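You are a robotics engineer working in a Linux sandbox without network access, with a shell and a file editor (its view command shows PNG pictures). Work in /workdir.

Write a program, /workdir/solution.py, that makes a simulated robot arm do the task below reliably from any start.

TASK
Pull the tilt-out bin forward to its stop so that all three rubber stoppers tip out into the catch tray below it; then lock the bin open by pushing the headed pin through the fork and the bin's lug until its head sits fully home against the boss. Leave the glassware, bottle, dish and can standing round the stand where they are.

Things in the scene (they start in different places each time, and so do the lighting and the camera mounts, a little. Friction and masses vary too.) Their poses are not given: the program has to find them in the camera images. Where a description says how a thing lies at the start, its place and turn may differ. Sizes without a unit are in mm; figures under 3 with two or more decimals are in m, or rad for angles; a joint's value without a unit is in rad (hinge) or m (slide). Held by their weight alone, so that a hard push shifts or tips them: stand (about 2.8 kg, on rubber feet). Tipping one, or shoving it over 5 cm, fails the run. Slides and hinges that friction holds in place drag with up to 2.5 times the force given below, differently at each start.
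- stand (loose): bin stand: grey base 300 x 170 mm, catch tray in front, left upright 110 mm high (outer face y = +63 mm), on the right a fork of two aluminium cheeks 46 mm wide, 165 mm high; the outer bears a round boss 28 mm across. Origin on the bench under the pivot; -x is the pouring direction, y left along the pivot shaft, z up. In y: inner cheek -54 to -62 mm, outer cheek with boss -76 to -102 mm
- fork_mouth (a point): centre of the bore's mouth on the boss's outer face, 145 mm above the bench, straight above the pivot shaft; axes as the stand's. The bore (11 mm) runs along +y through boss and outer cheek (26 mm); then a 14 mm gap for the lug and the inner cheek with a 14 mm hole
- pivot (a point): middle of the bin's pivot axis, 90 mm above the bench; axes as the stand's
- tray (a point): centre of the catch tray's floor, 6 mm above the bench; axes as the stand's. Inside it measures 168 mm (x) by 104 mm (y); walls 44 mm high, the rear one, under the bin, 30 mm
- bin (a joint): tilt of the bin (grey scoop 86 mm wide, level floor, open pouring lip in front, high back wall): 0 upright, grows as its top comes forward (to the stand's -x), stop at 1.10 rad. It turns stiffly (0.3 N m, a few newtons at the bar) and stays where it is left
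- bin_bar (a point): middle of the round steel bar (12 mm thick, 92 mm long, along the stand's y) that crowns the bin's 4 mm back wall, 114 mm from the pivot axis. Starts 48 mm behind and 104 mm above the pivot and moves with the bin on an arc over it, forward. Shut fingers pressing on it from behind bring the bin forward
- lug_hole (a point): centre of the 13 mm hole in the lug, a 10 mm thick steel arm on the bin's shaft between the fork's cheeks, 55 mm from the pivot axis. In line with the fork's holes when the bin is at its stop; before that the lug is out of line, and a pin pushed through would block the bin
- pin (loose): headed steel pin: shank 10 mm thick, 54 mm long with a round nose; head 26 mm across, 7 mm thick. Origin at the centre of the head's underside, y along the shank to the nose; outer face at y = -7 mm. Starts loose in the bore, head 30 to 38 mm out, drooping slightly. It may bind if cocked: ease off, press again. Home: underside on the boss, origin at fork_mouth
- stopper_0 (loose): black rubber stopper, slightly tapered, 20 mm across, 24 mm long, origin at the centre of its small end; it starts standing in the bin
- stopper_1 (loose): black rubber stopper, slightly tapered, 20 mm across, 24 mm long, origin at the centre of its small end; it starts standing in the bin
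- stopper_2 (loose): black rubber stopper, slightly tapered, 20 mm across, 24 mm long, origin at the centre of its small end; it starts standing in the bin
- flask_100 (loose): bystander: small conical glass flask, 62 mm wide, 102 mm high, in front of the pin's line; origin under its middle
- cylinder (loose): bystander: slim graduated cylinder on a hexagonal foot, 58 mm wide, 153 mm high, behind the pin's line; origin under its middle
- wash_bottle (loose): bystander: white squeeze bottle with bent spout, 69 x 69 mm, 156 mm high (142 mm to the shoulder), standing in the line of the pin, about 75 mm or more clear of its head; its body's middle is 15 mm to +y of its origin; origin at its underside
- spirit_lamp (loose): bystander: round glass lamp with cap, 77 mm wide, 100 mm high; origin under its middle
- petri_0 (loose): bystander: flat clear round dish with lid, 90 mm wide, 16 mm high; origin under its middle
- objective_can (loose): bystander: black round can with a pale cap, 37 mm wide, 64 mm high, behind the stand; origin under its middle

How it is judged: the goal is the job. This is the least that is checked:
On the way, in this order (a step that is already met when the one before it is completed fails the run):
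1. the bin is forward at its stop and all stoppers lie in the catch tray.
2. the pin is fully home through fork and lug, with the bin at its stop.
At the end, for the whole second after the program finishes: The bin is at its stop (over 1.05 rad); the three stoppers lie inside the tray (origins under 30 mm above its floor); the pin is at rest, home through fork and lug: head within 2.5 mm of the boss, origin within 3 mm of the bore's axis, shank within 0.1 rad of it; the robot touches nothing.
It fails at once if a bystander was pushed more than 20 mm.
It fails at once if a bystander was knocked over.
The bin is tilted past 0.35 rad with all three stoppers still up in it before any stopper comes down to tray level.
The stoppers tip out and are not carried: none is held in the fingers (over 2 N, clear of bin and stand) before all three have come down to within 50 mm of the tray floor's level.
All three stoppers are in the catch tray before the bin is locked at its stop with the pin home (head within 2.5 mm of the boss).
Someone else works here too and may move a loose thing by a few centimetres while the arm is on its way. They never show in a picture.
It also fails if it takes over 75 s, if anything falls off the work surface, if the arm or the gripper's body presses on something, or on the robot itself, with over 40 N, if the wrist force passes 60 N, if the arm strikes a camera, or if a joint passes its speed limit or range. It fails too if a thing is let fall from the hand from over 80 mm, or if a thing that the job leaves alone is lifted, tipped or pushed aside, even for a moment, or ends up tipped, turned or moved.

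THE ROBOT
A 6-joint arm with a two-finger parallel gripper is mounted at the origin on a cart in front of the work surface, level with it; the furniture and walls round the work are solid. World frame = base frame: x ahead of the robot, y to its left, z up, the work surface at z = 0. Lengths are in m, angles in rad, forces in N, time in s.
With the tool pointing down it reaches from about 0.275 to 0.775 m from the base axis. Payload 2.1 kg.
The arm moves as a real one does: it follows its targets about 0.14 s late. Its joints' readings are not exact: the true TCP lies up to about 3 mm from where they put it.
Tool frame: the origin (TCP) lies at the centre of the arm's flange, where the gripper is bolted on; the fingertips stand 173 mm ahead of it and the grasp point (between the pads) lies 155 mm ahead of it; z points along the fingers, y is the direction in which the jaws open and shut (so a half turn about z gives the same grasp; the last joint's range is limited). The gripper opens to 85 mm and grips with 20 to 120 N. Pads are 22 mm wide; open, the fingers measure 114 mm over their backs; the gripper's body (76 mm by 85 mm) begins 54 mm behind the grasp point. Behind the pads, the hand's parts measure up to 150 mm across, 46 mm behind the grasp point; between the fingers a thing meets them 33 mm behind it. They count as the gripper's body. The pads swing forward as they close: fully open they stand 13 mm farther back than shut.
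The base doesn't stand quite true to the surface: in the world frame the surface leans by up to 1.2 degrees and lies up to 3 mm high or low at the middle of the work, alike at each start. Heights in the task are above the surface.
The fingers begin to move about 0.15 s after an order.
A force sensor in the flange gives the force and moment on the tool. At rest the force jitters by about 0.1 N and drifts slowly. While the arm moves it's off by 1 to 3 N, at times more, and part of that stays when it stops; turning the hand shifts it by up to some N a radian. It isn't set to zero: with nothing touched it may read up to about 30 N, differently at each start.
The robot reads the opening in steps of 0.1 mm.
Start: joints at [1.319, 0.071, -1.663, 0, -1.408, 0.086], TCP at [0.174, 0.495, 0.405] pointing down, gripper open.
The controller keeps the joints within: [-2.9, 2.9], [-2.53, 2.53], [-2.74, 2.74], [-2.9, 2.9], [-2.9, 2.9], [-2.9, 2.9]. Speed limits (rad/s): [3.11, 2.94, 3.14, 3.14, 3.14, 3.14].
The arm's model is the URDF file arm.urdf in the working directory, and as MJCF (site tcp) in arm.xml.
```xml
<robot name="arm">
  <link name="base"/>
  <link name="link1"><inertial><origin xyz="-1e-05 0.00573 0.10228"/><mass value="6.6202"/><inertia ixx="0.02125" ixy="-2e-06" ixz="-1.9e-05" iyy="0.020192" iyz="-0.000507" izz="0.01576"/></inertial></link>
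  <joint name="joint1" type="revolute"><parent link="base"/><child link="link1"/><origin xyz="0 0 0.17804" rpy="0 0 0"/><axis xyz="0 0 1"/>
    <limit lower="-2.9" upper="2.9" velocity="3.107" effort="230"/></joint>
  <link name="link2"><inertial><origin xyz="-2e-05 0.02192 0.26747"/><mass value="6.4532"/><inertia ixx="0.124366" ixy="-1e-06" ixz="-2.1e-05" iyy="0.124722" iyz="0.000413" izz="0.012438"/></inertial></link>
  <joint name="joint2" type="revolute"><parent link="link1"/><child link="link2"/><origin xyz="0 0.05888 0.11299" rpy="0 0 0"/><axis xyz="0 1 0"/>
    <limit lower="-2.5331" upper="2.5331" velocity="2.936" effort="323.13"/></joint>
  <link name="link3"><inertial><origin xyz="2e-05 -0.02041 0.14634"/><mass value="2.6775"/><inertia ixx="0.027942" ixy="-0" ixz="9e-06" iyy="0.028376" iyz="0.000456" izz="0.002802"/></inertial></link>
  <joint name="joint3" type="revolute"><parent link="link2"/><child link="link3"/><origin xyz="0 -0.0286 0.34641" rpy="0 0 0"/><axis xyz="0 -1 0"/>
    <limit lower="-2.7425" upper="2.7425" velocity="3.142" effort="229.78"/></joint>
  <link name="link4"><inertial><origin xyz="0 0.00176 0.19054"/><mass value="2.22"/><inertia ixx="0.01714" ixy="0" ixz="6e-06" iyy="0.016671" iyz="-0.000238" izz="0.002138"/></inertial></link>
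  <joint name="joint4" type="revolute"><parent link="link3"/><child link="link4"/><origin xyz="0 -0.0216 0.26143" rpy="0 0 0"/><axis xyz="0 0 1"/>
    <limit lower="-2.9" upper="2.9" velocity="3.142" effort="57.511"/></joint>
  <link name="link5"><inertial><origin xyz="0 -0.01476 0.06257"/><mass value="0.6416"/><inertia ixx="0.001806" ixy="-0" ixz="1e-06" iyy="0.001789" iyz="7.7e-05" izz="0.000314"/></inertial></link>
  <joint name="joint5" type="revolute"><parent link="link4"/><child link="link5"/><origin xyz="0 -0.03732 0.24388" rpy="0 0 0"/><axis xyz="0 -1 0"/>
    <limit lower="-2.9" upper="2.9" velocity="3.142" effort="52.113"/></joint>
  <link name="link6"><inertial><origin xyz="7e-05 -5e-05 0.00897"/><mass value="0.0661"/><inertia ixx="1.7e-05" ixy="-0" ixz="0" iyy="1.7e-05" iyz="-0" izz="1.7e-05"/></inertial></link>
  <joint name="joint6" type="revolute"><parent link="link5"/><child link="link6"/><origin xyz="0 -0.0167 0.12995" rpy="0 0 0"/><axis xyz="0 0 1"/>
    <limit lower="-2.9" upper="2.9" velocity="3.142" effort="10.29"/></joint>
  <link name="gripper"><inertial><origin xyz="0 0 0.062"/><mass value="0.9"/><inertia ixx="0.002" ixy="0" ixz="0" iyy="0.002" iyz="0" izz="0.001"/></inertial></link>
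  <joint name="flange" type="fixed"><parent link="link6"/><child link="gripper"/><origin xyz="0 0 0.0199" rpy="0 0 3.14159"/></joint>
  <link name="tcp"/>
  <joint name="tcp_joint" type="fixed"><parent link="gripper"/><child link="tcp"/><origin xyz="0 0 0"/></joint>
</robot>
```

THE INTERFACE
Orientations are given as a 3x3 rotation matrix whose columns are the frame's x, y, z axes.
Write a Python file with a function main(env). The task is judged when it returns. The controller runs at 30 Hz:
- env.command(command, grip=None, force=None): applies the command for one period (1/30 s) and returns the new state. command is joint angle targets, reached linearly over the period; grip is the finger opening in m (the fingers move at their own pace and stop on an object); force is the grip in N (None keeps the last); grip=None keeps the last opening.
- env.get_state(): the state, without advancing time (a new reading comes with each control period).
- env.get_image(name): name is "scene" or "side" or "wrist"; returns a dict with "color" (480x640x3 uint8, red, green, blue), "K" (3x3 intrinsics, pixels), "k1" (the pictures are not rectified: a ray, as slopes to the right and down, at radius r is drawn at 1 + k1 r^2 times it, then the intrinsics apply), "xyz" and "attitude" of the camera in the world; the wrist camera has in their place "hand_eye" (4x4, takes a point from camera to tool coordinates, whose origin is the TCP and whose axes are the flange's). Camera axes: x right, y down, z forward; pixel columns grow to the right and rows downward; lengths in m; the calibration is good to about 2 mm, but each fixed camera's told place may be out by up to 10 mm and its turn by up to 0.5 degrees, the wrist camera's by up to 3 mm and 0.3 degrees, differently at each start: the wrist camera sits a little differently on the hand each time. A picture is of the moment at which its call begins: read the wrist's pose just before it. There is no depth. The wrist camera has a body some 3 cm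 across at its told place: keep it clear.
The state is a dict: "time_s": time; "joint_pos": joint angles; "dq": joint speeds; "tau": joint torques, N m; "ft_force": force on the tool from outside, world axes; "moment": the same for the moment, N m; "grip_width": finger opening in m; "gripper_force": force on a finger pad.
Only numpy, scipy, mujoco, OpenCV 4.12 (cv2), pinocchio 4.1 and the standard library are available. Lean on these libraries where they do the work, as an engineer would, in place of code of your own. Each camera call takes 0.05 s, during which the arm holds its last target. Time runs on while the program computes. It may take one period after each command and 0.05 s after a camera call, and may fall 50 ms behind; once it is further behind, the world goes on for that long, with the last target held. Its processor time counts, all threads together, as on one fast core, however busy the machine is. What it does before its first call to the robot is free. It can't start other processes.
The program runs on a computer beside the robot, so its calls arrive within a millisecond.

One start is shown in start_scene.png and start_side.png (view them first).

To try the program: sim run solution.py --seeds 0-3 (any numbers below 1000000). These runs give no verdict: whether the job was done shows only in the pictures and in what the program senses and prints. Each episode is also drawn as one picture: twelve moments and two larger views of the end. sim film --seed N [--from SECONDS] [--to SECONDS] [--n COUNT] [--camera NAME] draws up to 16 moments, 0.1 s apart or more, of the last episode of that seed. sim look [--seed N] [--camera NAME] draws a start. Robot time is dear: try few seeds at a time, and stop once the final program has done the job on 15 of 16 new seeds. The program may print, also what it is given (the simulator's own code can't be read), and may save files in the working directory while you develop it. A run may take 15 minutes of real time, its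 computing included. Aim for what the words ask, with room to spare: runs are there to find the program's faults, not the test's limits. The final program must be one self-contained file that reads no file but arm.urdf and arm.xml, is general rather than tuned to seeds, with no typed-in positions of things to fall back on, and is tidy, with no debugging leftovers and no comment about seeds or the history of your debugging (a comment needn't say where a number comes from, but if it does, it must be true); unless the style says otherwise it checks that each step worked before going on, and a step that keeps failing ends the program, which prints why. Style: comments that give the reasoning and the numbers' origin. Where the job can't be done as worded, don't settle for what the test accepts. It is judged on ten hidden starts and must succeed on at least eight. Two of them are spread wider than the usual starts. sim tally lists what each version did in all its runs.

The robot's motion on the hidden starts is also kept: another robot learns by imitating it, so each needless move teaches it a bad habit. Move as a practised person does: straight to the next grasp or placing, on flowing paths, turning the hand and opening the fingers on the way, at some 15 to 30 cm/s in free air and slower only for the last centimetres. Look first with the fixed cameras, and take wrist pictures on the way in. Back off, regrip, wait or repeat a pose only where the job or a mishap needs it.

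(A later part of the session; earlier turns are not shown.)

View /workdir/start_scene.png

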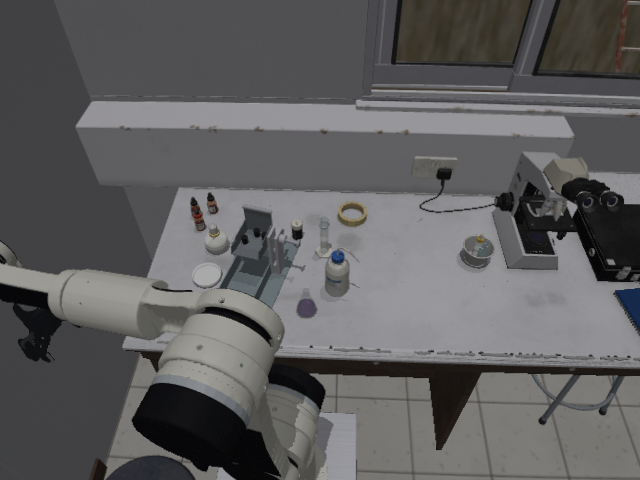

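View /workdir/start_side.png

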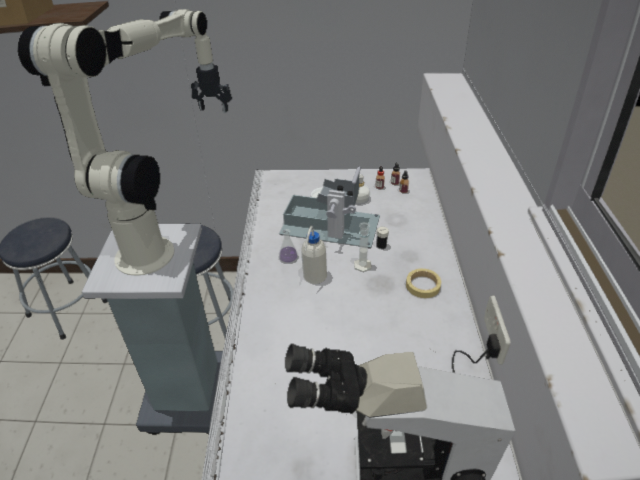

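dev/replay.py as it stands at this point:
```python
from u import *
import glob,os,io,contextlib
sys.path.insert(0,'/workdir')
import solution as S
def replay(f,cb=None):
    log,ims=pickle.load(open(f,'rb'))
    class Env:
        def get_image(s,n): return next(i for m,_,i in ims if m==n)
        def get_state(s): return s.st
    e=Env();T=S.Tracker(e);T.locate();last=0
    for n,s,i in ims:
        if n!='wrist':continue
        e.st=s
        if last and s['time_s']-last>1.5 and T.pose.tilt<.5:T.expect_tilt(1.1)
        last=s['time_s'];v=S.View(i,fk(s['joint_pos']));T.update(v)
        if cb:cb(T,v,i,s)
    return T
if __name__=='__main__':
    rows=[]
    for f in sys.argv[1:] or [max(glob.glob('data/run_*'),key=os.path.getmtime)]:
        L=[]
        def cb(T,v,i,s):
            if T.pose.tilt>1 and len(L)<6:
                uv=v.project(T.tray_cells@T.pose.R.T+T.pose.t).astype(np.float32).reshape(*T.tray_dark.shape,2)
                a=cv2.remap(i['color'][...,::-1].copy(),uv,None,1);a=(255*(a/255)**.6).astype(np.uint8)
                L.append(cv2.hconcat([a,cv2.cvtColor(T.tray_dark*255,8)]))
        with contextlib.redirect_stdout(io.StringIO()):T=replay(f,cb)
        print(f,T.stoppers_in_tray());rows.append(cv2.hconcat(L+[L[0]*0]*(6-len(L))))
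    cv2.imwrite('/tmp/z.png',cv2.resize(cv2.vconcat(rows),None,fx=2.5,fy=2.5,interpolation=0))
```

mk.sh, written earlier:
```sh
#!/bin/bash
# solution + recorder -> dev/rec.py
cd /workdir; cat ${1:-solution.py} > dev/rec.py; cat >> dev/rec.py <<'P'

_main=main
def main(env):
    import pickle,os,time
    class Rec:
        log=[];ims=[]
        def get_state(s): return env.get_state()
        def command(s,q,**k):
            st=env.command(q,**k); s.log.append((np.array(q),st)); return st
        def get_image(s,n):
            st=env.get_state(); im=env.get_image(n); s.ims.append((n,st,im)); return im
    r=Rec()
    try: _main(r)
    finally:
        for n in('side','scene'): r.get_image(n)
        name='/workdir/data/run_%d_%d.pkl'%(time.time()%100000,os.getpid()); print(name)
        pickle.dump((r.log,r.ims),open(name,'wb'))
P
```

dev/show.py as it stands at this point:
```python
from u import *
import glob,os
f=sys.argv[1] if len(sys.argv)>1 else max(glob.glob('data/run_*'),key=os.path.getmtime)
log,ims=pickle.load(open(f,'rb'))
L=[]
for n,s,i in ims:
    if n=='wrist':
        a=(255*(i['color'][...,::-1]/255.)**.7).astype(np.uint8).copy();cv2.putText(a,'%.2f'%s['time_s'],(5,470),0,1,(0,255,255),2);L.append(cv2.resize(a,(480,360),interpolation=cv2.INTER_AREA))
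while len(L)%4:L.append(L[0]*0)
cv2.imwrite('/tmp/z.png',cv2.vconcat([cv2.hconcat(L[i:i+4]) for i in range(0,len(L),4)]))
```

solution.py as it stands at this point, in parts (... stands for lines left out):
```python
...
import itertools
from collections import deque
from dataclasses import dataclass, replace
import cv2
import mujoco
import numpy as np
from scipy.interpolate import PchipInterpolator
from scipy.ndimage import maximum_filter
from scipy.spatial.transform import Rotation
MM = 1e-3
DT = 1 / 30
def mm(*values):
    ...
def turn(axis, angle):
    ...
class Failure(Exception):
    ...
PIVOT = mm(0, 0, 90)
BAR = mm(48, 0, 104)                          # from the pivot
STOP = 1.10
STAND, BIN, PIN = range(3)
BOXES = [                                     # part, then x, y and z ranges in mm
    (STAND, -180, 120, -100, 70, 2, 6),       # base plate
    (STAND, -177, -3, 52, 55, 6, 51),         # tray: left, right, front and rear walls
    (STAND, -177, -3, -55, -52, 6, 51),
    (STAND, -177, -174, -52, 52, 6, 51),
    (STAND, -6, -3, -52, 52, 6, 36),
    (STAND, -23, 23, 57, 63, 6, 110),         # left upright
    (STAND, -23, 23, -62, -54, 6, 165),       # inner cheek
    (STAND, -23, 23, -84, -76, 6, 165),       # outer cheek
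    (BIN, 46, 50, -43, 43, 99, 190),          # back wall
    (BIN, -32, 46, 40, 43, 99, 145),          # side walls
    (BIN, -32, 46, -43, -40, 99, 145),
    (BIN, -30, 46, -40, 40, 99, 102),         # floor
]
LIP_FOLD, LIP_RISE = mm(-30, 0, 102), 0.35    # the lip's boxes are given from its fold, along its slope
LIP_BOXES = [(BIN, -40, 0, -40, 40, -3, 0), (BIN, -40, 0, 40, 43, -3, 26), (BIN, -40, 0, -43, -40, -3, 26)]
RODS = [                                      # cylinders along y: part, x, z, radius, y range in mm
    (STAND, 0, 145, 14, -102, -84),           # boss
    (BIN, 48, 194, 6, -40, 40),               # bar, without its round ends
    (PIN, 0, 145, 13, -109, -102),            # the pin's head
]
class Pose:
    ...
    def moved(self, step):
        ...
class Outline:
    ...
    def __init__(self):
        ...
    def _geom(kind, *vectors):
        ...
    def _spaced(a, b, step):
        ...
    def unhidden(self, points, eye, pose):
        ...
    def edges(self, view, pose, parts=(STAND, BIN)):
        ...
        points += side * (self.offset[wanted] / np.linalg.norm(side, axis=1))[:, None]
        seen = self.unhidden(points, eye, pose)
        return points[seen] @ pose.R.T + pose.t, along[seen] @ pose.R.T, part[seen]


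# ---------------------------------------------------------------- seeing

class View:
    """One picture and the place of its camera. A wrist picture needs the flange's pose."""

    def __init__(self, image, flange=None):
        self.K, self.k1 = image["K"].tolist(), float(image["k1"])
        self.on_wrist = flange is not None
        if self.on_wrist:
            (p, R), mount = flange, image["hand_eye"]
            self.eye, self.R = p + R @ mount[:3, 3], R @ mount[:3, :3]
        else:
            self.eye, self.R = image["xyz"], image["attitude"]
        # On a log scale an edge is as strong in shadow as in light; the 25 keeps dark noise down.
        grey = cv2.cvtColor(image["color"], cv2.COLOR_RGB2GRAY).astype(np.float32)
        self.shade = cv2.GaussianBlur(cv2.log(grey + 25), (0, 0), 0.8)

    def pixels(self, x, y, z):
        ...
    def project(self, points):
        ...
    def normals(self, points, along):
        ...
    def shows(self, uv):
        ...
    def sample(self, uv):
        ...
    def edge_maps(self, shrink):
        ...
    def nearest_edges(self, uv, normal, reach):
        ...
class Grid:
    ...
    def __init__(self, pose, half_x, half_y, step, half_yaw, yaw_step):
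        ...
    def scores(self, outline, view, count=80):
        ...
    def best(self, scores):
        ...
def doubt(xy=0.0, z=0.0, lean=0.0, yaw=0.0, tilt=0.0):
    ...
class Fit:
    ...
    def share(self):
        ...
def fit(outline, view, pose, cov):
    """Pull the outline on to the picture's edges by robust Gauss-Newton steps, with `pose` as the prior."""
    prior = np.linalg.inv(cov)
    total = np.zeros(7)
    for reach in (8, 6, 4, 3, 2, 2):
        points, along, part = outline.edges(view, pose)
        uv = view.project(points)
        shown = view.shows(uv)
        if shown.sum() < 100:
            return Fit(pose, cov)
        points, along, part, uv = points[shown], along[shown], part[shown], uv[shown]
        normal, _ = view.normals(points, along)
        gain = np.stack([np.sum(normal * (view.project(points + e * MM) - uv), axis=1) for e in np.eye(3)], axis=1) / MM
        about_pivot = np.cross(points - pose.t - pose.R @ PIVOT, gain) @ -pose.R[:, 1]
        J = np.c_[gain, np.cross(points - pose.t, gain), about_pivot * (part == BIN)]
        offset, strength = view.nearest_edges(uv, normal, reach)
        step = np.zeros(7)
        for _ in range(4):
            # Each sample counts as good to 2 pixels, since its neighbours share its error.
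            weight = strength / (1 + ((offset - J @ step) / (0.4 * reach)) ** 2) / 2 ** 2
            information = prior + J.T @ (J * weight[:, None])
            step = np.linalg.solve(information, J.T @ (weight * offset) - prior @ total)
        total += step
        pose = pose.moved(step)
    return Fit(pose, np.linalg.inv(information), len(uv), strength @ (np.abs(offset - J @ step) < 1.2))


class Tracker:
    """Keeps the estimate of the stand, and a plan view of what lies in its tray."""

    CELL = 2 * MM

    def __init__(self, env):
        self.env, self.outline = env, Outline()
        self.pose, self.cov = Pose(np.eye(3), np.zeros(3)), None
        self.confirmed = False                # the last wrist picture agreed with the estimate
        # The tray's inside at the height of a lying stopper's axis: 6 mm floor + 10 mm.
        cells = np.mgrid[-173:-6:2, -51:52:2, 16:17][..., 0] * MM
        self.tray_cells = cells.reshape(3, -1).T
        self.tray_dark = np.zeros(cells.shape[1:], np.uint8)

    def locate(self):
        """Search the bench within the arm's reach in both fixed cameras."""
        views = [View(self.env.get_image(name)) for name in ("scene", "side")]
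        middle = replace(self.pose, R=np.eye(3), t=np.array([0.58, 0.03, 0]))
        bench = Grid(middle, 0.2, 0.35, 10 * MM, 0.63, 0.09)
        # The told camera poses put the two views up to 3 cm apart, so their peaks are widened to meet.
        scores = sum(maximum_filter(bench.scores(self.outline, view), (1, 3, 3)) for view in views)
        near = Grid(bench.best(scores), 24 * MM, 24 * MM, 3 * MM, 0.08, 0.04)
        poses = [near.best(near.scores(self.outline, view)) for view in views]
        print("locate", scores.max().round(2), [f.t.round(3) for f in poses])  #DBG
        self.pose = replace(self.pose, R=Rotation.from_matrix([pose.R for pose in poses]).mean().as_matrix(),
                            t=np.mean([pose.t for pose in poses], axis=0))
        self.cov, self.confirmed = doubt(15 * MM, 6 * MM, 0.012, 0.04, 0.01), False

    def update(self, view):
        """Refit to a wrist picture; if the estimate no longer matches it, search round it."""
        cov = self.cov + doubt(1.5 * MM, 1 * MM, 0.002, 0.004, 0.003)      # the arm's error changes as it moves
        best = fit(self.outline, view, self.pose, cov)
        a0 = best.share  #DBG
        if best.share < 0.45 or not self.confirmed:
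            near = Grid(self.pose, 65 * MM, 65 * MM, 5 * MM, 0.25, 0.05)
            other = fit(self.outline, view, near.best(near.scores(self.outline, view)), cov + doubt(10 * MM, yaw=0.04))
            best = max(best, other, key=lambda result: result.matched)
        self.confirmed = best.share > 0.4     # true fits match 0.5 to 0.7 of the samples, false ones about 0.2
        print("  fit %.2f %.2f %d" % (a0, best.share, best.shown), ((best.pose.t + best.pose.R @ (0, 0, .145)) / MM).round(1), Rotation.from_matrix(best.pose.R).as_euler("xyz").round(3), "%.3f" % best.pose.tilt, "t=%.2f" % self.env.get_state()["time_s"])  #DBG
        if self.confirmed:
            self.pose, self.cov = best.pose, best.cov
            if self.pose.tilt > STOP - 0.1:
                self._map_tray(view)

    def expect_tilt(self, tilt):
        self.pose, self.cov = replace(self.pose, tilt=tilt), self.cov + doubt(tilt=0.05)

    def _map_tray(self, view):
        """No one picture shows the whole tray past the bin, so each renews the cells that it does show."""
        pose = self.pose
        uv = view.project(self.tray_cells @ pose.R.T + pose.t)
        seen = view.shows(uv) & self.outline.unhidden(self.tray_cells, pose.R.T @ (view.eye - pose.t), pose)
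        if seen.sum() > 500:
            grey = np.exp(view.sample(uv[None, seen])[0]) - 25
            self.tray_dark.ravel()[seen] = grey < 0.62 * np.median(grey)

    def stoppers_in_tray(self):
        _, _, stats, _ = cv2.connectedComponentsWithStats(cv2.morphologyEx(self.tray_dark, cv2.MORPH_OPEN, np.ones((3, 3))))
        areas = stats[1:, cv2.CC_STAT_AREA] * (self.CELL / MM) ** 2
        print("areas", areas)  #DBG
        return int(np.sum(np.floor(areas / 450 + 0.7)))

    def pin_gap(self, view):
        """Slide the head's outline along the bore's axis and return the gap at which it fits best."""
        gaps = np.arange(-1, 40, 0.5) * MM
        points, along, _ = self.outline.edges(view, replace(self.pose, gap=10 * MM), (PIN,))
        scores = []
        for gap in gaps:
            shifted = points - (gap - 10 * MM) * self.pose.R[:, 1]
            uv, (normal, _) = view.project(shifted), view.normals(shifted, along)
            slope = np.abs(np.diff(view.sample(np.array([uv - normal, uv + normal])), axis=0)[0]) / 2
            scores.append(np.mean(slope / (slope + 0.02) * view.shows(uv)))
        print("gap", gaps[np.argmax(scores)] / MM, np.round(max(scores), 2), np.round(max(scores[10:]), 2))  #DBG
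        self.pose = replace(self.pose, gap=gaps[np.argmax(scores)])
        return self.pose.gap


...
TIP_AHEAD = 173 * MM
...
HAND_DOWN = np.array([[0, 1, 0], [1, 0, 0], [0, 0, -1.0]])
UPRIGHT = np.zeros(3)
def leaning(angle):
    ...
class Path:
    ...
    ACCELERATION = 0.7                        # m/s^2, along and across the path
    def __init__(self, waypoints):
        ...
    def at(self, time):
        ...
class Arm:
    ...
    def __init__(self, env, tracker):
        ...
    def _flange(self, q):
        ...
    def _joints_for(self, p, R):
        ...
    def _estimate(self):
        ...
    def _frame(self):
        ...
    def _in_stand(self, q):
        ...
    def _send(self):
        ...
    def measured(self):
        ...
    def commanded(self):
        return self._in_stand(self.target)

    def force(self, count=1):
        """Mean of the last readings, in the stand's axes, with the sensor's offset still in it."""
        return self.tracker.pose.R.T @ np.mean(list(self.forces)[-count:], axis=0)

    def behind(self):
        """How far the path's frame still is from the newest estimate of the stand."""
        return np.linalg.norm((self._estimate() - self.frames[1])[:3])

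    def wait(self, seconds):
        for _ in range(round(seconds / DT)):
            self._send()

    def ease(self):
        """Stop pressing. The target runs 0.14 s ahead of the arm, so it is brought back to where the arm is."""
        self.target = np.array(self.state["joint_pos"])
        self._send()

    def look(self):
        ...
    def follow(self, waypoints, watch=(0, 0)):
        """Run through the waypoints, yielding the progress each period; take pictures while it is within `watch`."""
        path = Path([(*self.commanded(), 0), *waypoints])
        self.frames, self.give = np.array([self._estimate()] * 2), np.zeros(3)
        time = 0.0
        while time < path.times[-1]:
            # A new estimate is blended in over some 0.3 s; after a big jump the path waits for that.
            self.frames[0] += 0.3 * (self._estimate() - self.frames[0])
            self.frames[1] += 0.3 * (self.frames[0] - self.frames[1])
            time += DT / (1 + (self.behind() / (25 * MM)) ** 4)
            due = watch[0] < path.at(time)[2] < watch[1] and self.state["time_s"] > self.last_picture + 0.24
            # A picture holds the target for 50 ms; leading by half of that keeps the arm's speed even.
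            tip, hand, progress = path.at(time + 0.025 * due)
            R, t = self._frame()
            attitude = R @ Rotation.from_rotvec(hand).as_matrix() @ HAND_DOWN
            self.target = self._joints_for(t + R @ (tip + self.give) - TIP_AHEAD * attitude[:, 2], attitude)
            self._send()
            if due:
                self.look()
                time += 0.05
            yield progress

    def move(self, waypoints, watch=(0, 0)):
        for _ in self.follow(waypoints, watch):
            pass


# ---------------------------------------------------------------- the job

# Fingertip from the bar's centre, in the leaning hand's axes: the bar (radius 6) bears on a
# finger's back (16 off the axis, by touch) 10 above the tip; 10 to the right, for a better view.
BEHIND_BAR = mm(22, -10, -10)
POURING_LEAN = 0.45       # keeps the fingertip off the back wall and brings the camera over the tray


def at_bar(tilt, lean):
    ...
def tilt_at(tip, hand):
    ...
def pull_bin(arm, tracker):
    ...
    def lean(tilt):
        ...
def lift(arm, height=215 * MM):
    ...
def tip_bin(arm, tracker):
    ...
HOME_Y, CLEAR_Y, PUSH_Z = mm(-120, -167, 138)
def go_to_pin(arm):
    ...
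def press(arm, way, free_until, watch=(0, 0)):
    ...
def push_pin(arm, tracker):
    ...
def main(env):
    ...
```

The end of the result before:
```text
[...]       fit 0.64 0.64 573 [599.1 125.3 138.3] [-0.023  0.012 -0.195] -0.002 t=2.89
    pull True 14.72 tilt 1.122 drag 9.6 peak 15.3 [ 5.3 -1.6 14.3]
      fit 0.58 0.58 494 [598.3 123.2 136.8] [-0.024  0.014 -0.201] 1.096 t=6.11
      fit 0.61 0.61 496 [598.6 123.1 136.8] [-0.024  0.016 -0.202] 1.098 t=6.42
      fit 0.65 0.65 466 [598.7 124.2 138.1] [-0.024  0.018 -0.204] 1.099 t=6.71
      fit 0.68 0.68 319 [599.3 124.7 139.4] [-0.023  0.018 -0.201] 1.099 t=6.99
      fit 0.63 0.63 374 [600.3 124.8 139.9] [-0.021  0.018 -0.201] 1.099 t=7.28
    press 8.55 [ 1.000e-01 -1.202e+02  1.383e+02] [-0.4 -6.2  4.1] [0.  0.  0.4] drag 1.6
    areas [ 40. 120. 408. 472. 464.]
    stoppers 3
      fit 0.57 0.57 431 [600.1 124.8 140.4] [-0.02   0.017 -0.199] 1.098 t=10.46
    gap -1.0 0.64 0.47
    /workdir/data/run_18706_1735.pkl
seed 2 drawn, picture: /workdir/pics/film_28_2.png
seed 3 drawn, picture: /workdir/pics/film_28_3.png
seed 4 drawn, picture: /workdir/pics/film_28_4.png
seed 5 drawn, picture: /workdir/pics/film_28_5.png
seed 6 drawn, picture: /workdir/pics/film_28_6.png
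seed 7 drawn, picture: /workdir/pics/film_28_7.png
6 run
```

```bash
cd /workdir; python dev/replay.py data/run_186{59,50,51}* data/run_1870* data/run_18516*
```

View /tmp/z.png

```text
areas [ 244.  164. 1228. 1120.  256.]
data/run_18659_1697.pkl 9
areas [220. 456. 428. 480.]
data/run_18650_1702.pkl 4
areas [148.  72.  36. 460. 440. 432.]
data/run_18651_1701.pkl 4
areas [ 96.  56. 408. 472. 464.]
data/run_18706_1735.pkl 3
areas [108.  64. 280. 472. 144. 456.]
data/run_18707_1732.pkl 4
areas [392. 448. 440.]
data/run_18516_1627.pkl 3
```

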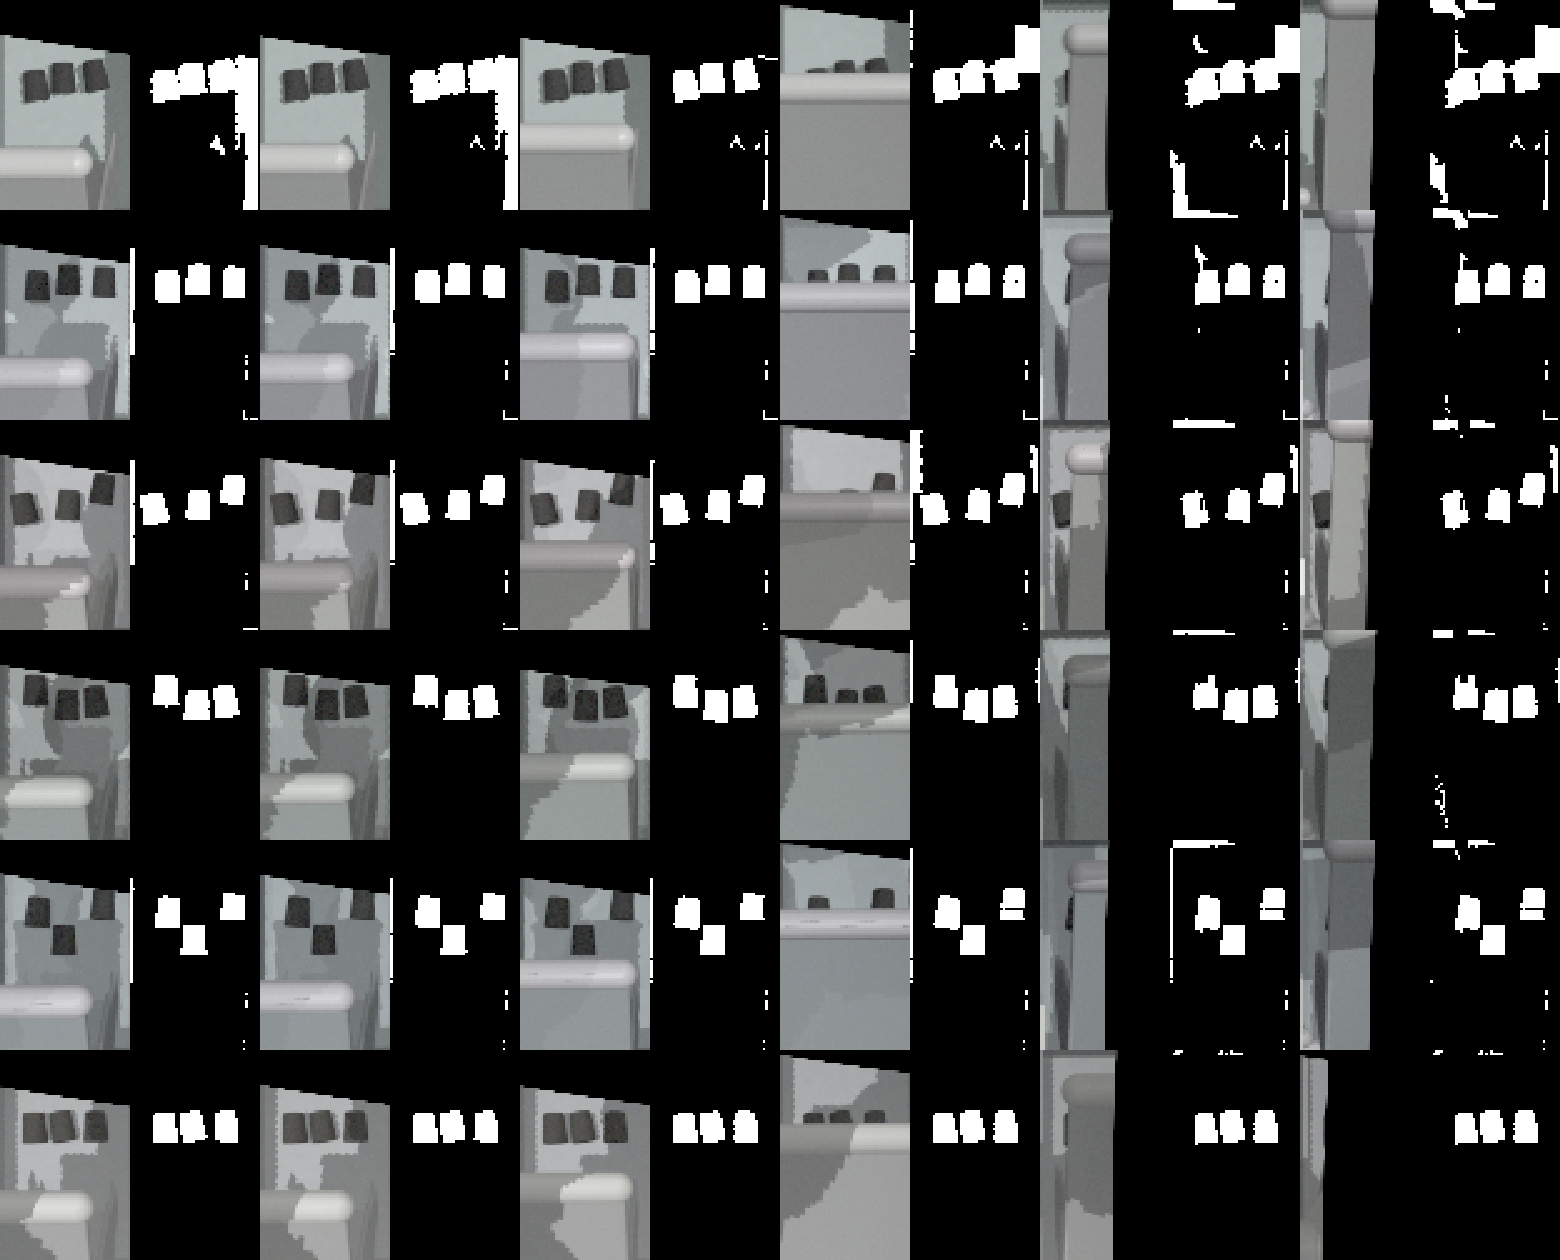

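```bash
cd /workdir; cat > dev/t4.py <<'E'
from replay import *
for f in sorted(glob.glob('data/run_*')):
    R=[]
    def cb(T,v,i,s):
        if T.pose.tilt>1 and not R:
            p=T.pose;uv=v.project(T.tray_cells@p.R.T+p.t);seen=v.shows(uv)&T.outline.unhidden(T.tray_cells,p.R.T@(v.eye-p.t),p)
            g=np.exp(v.sample(uv[None,seen])[0])-25;R.append((seen.sum(),np.percentile(g,[2,6,10,13,16,20,30,50,80,95]).round()))
    with contextlib.redirect_stdout(io.StringIO()):T=replay(f,cb)
    print(f,*R[0])
E
python dev/t4.py
```

```text
data/run_18195_1555.pkl 2069 [ 25.  34.  40.  42.  56.  70.  82.  85. 143. 149.]
data/run_18516_1627.pkl 2020 [ 24.  33.  39.  41.  47.  69.  82.  84. 143. 149.]
data/run_18650_1702.pkl 2180 [ 15.  18.  24.  28.  55.  62.  89. 105. 145. 152.]
data/run_18651_1701.pkl 2121 [ 19.  24.  32.  35.  45.  54.  77.  89. 146. 157.]
data/run_18657_1699.pkl 857 [ 65.  68.  68.  68.  69.  69.  69.  71. 144. 161.]
data/run_18659_1697.pkl 2126 [ 24.  29.  31.  33.  50.  74.  76. 134. 144. 146.]
data/run_18706_1735.pkl 2121 [ 13.  16.  19.  24.  41.  50.  57.  70. 102. 119.]
data/run_18707_1732.pkl 2120 [ 16.  19.  22.  27.  50.  58.  83.  85. 115. 131.]
```

```bash
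cd /workdir; python - <<'E'
s=open('solution.py').read()
# tracker
a=s.index('    """Keeps the estimate'); b=s.index("    def locate(")
s=s[:a]+'''    """Keeps the estimate of the stand and reads the state of the job from wrist pictures."""

    def __init__(self, env):
        self.env, self.outline = env, Outline()
        self.pose, self.cov = Pose(np.eye(3), np.zeros(3)), None
        self.confirmed = False                # the last wrist picture agreed with the estimate

'''+s[b:]
s=s.replace('''            if self.pose.tilt > STOP - 0.1:
                self._map_tray(view)
''','')
a=s.index("    def _map_tray"); b=s.index("    def pin_gap")
s=s[:a]+'''    def stoppers_in_tray(self, view):
        """Count by the black area in a plan of the tray, in 2 mm cells, at the height of a lying stopper's axis."""
        pose, plan = self.pose, np.mgrid[-173:-6:2, -51:52:2, 16:17][..., 0] * MM
        cells = plan.reshape(3, -1).T
        uv = view.project(cells @ pose.R.T + pose.t)
        seen = view.shows(uv) & self.outline.unhidden(cells, pose.R.T @ (view.eye - pose.t), pose)
        if not seen.any():
            return 0
        grey = np.exp(view.sample(uv[None])[0]) - NOISE_FLOOR
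        # Stoppers show up to 0.3 of the lit floor's brightness and shadows 0.42 or more;
        # the second term serves when the whole tray is in shadow.
        dim, lit = np.percentile(grey[seen], (30, 95))
        black = (seen & (grey < max(0.35 * lit, 0.45 * dim))).reshape(plan.shape[1:]).astype(np.uint8)
        _, _, stats, _ = cv2.connectedComponentsWithStats(cv2.morphologyEx(black, cv2.MORPH_OPEN, np.ones((5, 5))))
        print("areas", stats[1:, cv2.CC_STAT_AREA] * 4)  #DBG
        return int(np.sum(np.floor(stats[1:, cv2.CC_STAT_AREA] * 4 / 440 + 0.55)))      # one covers about 440 mm^2

'''+s[b:]
s=s.replace('''light; the 25 keeps dark noise down.''','light.').replace("grey + 25","grey + NOISE_FLOOR")
s=s.replace('''class View:''','''NOISE_FLOOR = 25                              # grey levels added before taking logs, to keep dark noise down


class View:''')
s=s.replace('''    def behind(self):
''','''    def upset(self):
        """Reason to break off near the stand: it is lost from sight, it has jumped, or the hand has bumped."""
        return (not self.tracker.confirmed or self._behind() > 12 * MM
                or np.linalg.norm(self.force() - self.force(10)) > 8)          # moving alone gives up to 3 or 4 N

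    def _behind(self):
''').replace("self.behind()","self._behind()")
a=s.index("    def wait("); b=s.index("    def ease(")
s=s[:a]+s[b:]
a=s.index("# Fingertip from the bar's")
s=s[:a]+'''TRIES = 3
CLEAR_HEIGHT = 220 * MM   # the bar's top, the highest thing about, passes through 210 mm
POURING_LEAN = 0.36       # at the stop, this shows the camera where the stoppers land


def beyond(force, deadband):
    return force - np.clip(force, -deadband, deadband)


def lift(arm):
    """Up and a little back from wherever a step broke off."""
    tip, hand = arm.commanded()
    arm.move([((tip[0] + 5 * MM, tip[1] - 5 * MM, max(CLEAR_HEIGHT, tip[2] + 5 * MM)), hand, 0.15)])


def behind_bar(tilt, lean):
    """The fingertips from the bar's centre while a finger's back bears on the bar.

    That is 6 mm of bar and 16 mm of finger (found by touch) behind it, and 10 mm to the right,
    which shows the camera more of the stand. The tips start 12 mm under the centre and rise as
    the bar rolls on the finger: rubber sliding towards the pivot would all but lock the hinge.
    """
    return turn("y", -lean) @ mm(22, -10, np.interp(tilt, (0, STOP), (-12, -6)))


def at_bar(tilt, lean):
    return PIVOT + turn("y", -tilt) @ BAR + behind_bar(tilt, lean)


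def tilt_at(tip, hand):
    """The bin's tilt if its bar is against the fingers."""
    tilt = 0.0
    for _ in range(2):
        bar = tip - behind_bar(tilt, -hand[1]) - PIVOT
        tilt = np.arctan2(BAR[0], BAR[2]) - np.arctan2(bar[0], bar[2])
    return tilt


def way_round_bar(tip, pose):
    """Over the bin, down behind the bar (waypoints 3 to 5), and along its arc to beyond the stop."""
    far = np.linalg.norm((pose.t + pose.R @ mm(80, 0, 0))[:2])
    first_lean = np.clip((far - 0.70) / 0.3, 0, POURING_LEAN)  # an upright hand reaches only 0.775 m

    def lean(tilt):
        return np.interp(tilt, (0, 1.0), (first_lean, POURING_LEAN))

    hand, entry = leaning(lean(pose.tilt)), at_bar(pose.tilt - 0.06, lean(pose.tilt))
    over = np.array([entry[0] - 40 * MM, entry[1] + 5 * MM, 230 * MM])
    # From afar the path bends in over the tray, which gives the camera the whole stand in good time.
    via = mm(-90, 60, 240) if np.linalg.norm(tip - over) > 0.25 else (tip + over) / 2
    way = [(via, hand, 0.30), (over, hand, 0.25), (entry + mm(7, 0, 28), hand, 0.18),
           (entry + mm(6, 0, 2), hand, 0.12), (entry, hand, 0.05)]
    # The bar is met slowly. The stop is felt for from 0.06 rad (7 mm) before it is due.
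    arc = [(tilt, 0.05 if tilt < pose.tilt + 0.1 else 0.10) for tilt in np.arange(pose.tilt + 0.03, 1.0, 0.15)]
    if arc:
        arc.append((STOP - 0.06, 0.07))
    arc += [(STOP + 0.02, 0.018), (STOP + 0.12, 0.018)]
    return way + [(at_bar(tilt, lean(tilt)), leaning(lean(tilt)), speed) for tilt, speed in arc]


def pull(arm, tracker):
    """Bring the bar forward until the stop is felt. Returns whether it was, and a picture taken there."""
    start = tilt = tracker.pose.tilt
    drag = deque([6.0] * 8, maxlen=8)         # N along the arc; until measured, about the most the hinge can drag
    zero, outward, felt = arm.force(), 0.0, False
    peak = 0; tr = []  #DBG
    for progress in arm.follow(way_round_bar(arm.commanded()[0], tracker.pose), watch=(0.8, 3.5)):
        if progress < 4.5:
            zero = arm.force(5)               # the sensor's offset shifts as the hand turns, so it is taken late
            if progress > 3 and arm.upset():
                break
            continue
        force, tilt = arm.force() - zero, max(start, tilt_at(*arm.measured()))
        radial = turn("y", -tilt) @ BAR / np.linalg.norm(BAR)
        push = force @ (radial[2], 0, -radial[0])
        # Yield along the radius at 2 mm/s per N, so that an error in the arc does not become rubbing.
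        outward = np.clip(outward + beyond(force @ radial, 2) * 2 * MM * DT, -2 * MM, 4 * MM)
        arm.give = outward * radial
        peak = max(peak, np.linalg.norm(force)); tr.append("%.2f:%.0f/%.0f" % (tilt, push, force @ radial))  #DBG
        felt = tilt > STOP - 0.06 and push > np.median(drag) + 6
        if felt or np.linalg.norm(force) > 22:
            break
        if start + 0.1 < tilt < STOP - 0.06:
            drag.append(push)
    print("pull", felt, "%.2f tilt %.3f drag %.1f peak %.1f out %.1f" % (progress, tilt, np.median(drag), peak, outward / MM), " ".join(tr[::4]))  #DBG
    arm.ease()
    tracker.expect_tilt(min(tilt, STOP))
    return felt, arm.look()


def at_stop(tracker):
    """Within 0.025 rad, the 1.5 mm by which the lug's hole clears the pin at 55 mm from the pivot."""
    return tracker.confirmed and tracker.pose.tilt > STOP - 0.025


def tip_bin(arm, tracker):
    """Leaves the fingers at the bar with the bin at its stop, and returns a picture taken there."""
    for _ in range(TRIES):
        felt, view = pull(arm, tracker)
        if felt and at_stop(tracker):
            return view
        print("The bin is not yet at its stop.")
        lift(arm)
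        if not tracker.confirmed:
            tracker.locate()
    raise Failure("the bin would not come to its stop")


def off_bar(arm):
    """A waypoint off the tilted back wall along its normal, so as not to drag the bin back."""
    tip, hand = arm.commanded()
    return tip + mm(6, -2, 13), hand, 0.15


def check_stoppers(arm, tracker, view):
    if tracker.stoppers_in_tray(view) >= 3:
        return
    # One may still have been falling, or lie outside that picture; from in front all the tray shows.
    arm.move([off_bar(arm), (mm(-75, -12, 212), leaning(0.3), 0.2), (mm(-120, -12, 215), leaning(0.2), 0.2)])
    for _ in range(TRIES):
        arm.wait(0.2)
        count = tracker.stoppers_in_tray(arm.look())
        if count >= 3:
            return
    raise Failure(f"only {count} of the three stoppers can be seen in the tray, so the bin is left unlocked")


# The head's face is at y = -109 mm when home, and the fingers' side is 11 mm from their axis.
# They come down 9 mm clear of a head that is the full 38 mm out. Their tips pass 7 mm under
# the bore's axis, so that they cover the middle of the head.
HOME_Y, DOWN_Y, PUSH_Z = -120, -167, 138


def along_bore(y, speed, rise=0):
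    return mm(0, y, PUSH_Z + rise), UPRIGHT, speed


def press(arm, lead_in, watch=(0, 0)):
    """Follow `lead_in`, which ends short of the head, then push until the pin resists. False if broken off early."""
    way = list(lead_in)
    # The head droops about 3 mm at first. Fingers that held it down would cock the pin, so they rise with it.
    way += [along_bore(y, 0.04, rise) for y, rise in ((-157, -3), (-146, 0), (HOME_Y - 6, 0))
            if y * MM > lead_in[-1][0][1] + 2 * MM]
    way.append(along_bore(HOME_Y + 7, 0.012))
    zero = arm.force()
    peak = 0  #DBG
    for progress in arm.follow(way, watch):
        if progress < len(lead_in) + 0.2:
            zero = arm.force(4)
            if progress > watch[1] - 0.8 and arm.upset():
                print("upset", progress, arm.force() - arm.force(10))  #DBG
                arm.ease()
                return False
            continue
        force = arm.force() - zero
        arm.give = np.clip(arm.give + beyond(force, 1) * mm(2, 0, 2) * DT, -3 * MM, 3 * MM)    # yield across the bore
        if arm.measured()[0][1] < -0.124: peak = max(peak, -force[1])  #DBG
        if -force[1] > 6:                     # at this height about 14 N would begin to tip the 2.8 kg stand
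            break
    print("press %.2f" % progress, np.round(arm.measured()[0] / MM, 1).tolist(), force.round(1), (arm.give / MM).round(1), "drag %.1f" % peak)  #DBG
    arm.ease()
    return True


def lock_bin(arm, tracker):
    """Push the pin home, withdraw, and see that its head is on the boss."""
    from_bar = True
    for _ in range(TRIES):
        way = []
        if from_bar:                          # over the 165 mm fork, which the camera sees from close by
            way = [off_bar(arm), (mm(-25, -105, 200), arm.commanded()[1] / 4, 0.25)]
        way += [along_bore(DOWN_Y, 0.2, 37), along_bore(DOWN_Y, 0.15, 4), along_bore(DOWN_Y + 4, 0.06, -3)]
        pressed = press(arm, way, watch=(len(way) - 4.1, len(way) - 1.3))
        for rise in (1, -1):
            # Stopped further from home than the estimate can be out: ease off, and press a little higher or lower.
            y = arm.measured()[0][1] / MM
            if pressed and y < HOME_Y - 5:
                print("The pin binds.")
                pressed = press(arm, [along_bore(y - 5, 0.04, rise), along_bore(y - 3, 0.02, rise)], watch=(9, 9))
        tip, _ = arm.commanded()
        arm.move([(tip + mm(0, -5, 3), UPRIGHT, 0.1), ((tip[0], tip[1] - 9 * MM, 200 * MM), UPRIGHT, 0.2)])
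        view = arm.look()
        if not tracker.confirmed:
            tracker.locate()
            view = arm.look()
        gap = tracker.pin_gap(view)
        if gap < 1.5 * MM and at_stop(tracker):
            return
        print(f"The pin's head is {gap / MM:.0f} mm off the boss, the bin at {tracker.pose.tilt:.2f} rad.")
        from_bar = tracker.confirmed and not at_stop(tracker)
        if from_bar:
            lift(arm)
            tip_bin(arm, tracker)
    raise Failure("the pin would not go home")


def main(env):
    cv2.setNumThreads(1)                      # all threads' time counts, so more of them gain nothing
    tracker = Tracker(env)
    arm = Arm(env, tracker)
    try:
        tracker.locate()
        view = tip_bin(arm, tracker)
        check_stoppers(arm, tracker, view)
        lock_bin(arm, tracker)
    except Failure as failure:
        print(f"Stopped: {failure}.")
    else:
        print(f"Done: three stoppers in the tray, the bin at {tracker.pose.tilt:.2f} rad, the pin home.")
'''
s=s.replace('''    def ease(self):''','''    def wait(self, seconds):
        for _ in range(round(seconds / DT)):
            self._send()

    def ease(self):''')
open('solution.py','w').write(s)
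E
dev/mk.sh; sim run dev/rec.py --seeds 2,3,7,8 | grep -v '  fit 0.[5-9]'
```

```text
seed 2: ran (12.02 s, 0.27 s of it while the program computed)
  peaks (forces smoothed over 0.04 s; joint_speed as a share of its limit): {'wrist_N': 14.02, 'joint_speed': 0.24}
  printed:
    locate 0.49 [array([ 0.595, -0.001,  0.   ]), array([ 0.619, -0.01 ,  0.   ])]
    pull True 14.54 tilt 1.130 drag 4.5 peak 13.9 out 0.9 0.00:-0/1 0.00:1/-0 0.00:2/-1 0.04:6/-0 0.13:7/-1 0.24:5/-3 0.34:6/-2 0.44:7/-1 0.55:6/-0 0.65:4/-4 0.76:5/-1 0.86:6/-1 0.95:4/-1 1.02:4/-1 1.04:5/5 1.06:6/5 1.09:5/-1 1.11:5/1 1.13:10/3
    areas [428 432 428]
      fit 0.45 0.48 424 [612.3 -10.7 138. ] [-0.023  0.01  -0.306] 1.106 t=7.52
    press 8.73 [-0.0, -118.5, 137.9] [-0.4 -6.9  2.7] [ 0.   0.  -0.1] drag 1.5
    gap 0.0 0.56 0.42
    Done: three stoppers in the tray, the bin at 1.11 rad, the pin home.
    /workdir/data/run_18991_1868.pkl
seed 3: ran (13.39 s, 0.23 s of it while the program computed)
  peaks (forces smoothed over 0.04 s; joint_speed as a share of its limit): {'wrist_N': 13.49, 'joint_speed': 0.35}
  printed:
    locate 0.49 [array([ 0.543, -0.095,  0.   ]), array([ 0.552, -0.11 ,  0.   ])]
      fit 0.33 0.61 399 [542.  -94.5 139.4] [-0.013  0.018  0.047] 0.001 t=2.34
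    pull True 14.55 tilt 1.134 drag 5.3 peak 12.8 out 2.0 0.00:1/-0 0.00:0/-0 0.00:1/-0 0.03:6/-2 0.11:7/1 0.21:6/-2 0.32:6/-2 0.42:6/-3 0.52:6/0 0.63:6/-1 0.74:6/-1 0.84:5/-1 0.94:4/-3 1.01:5/1 1.04:6/8 1.06:5/2 1.09:5/-4 1.11:5/0 1.13:9/6
    areas [508 368 160]
    areas [444 480 364]
    press 8.62 [0.2, -120.4, 138.5] [-0.2 -7.4  2.4] [-0.   0.   0.3] drag 1.0
    gap -0.5 0.59 0.43
    Done: three stoppers in the tray, the bin at 1.11 rad, the pin home.
    /workdir/data/run_18976_1873.pkl
seed 7: ran (11.42 s, 0.12 s of it while the program computed)
  peaks (forces smoothed over 0.04 s; joint_speed as a share of its limit): {'wrist_N': 14.04, 'joint_speed': 0.25}
  printed:
    locate 0.43 [array([0.583, 0.119, 0.   ]), array([0.595, 0.119, 0.   ])]
      fit 0.32 0.64 565 [597.3 124.7 137.2] [-0.023  0.009 -0.195] -0.003 t=1.70
    pull True 14.58 tilt 1.132 drag 4.8 peak 12.5 out 1.4 0.00:-0/-0 0.00:-0/-0 0.00:-0/-1 0.03:7/-1 0.12:6/-0 0.23:6/-2 0.33:5/-2 0.43:6/-1 0.54:7/-1 0.64:5/-2 0.75:4/-1 0.85:4/-1 0.94:5/-1 1.01:4/-2 1.04:5/4 1.06:5/7 1.08:5/-2 1.11:4/-2 1.13:6/0
    areas [428 448 448]
    press 8.61 [0.1, -120.2, 138.2] [ 0.  -6.8  3.2] [0.  0.  0.3] drag 1.5
    gap -0.5 0.65 0.49
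    Done: three stoppers in the tray, the bin at 1.10 rad, the pin home.
    /workdir/data/run_18978_1870.pkl
seed 8: ran (11.78 s, 0.22 s of it while the program computed)
  peaks (forces smoothed over 0.04 s; joint_speed as a share of its limit): {'wrist_N': 14.17, 'joint_speed': 0.34}
  printed:
    locate 0.39 [array([0.568, 0.079, 0.   ]), array([0.562, 0.058, 0.   ])]
      fit 0.23 0.61 444 [552.8  85.4 139.2] [-0.016  0.018  0.189] 0.001 t=2.00
    pull True 14.58 tilt 1.126 drag 5.1 peak 13.0 out 1.1 0.00:1/1 0.00:1/1 0.00:2/0 0.03:8/-1 0.12:8/-1 0.23:7/-4 0.33:7/-2 0.43:7/-1 0.54:7/0 0.64:7/-4 0.75:6/-0 0.85:5/-2 0.94:6/-3 1.01:4/-2 1.03:6/6 1.06:6/5 1.08:5/-4 1.11:6/-0 1.12:9/7
    areas [456 432 456]
    press 8.68 [0.2, -119.3, 138.4] [-0.1 -6.6  3.1] [0.  0.  0.4] drag 1.2
    gap -0.5 0.62 0.45
    Done: three stoppers in the tray, the bin at 1.10 rad, the pin home.
    /workdir/data/run_19000_1872.pkl
seed 2 drawn, picture: /workdir/pics/film_32_2.png
seed 3 drawn, picture: /workdir/pics/film_32_3.png
seed 7 drawn, picture: /workdir/pics/film_32_7.png
seed 8 drawn, picture: /workdir/pics/film_32_8.png
4 run
```

```bash
cd /workdir; python dev/show.py data/run_18976*
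```

View /tmp/z.png

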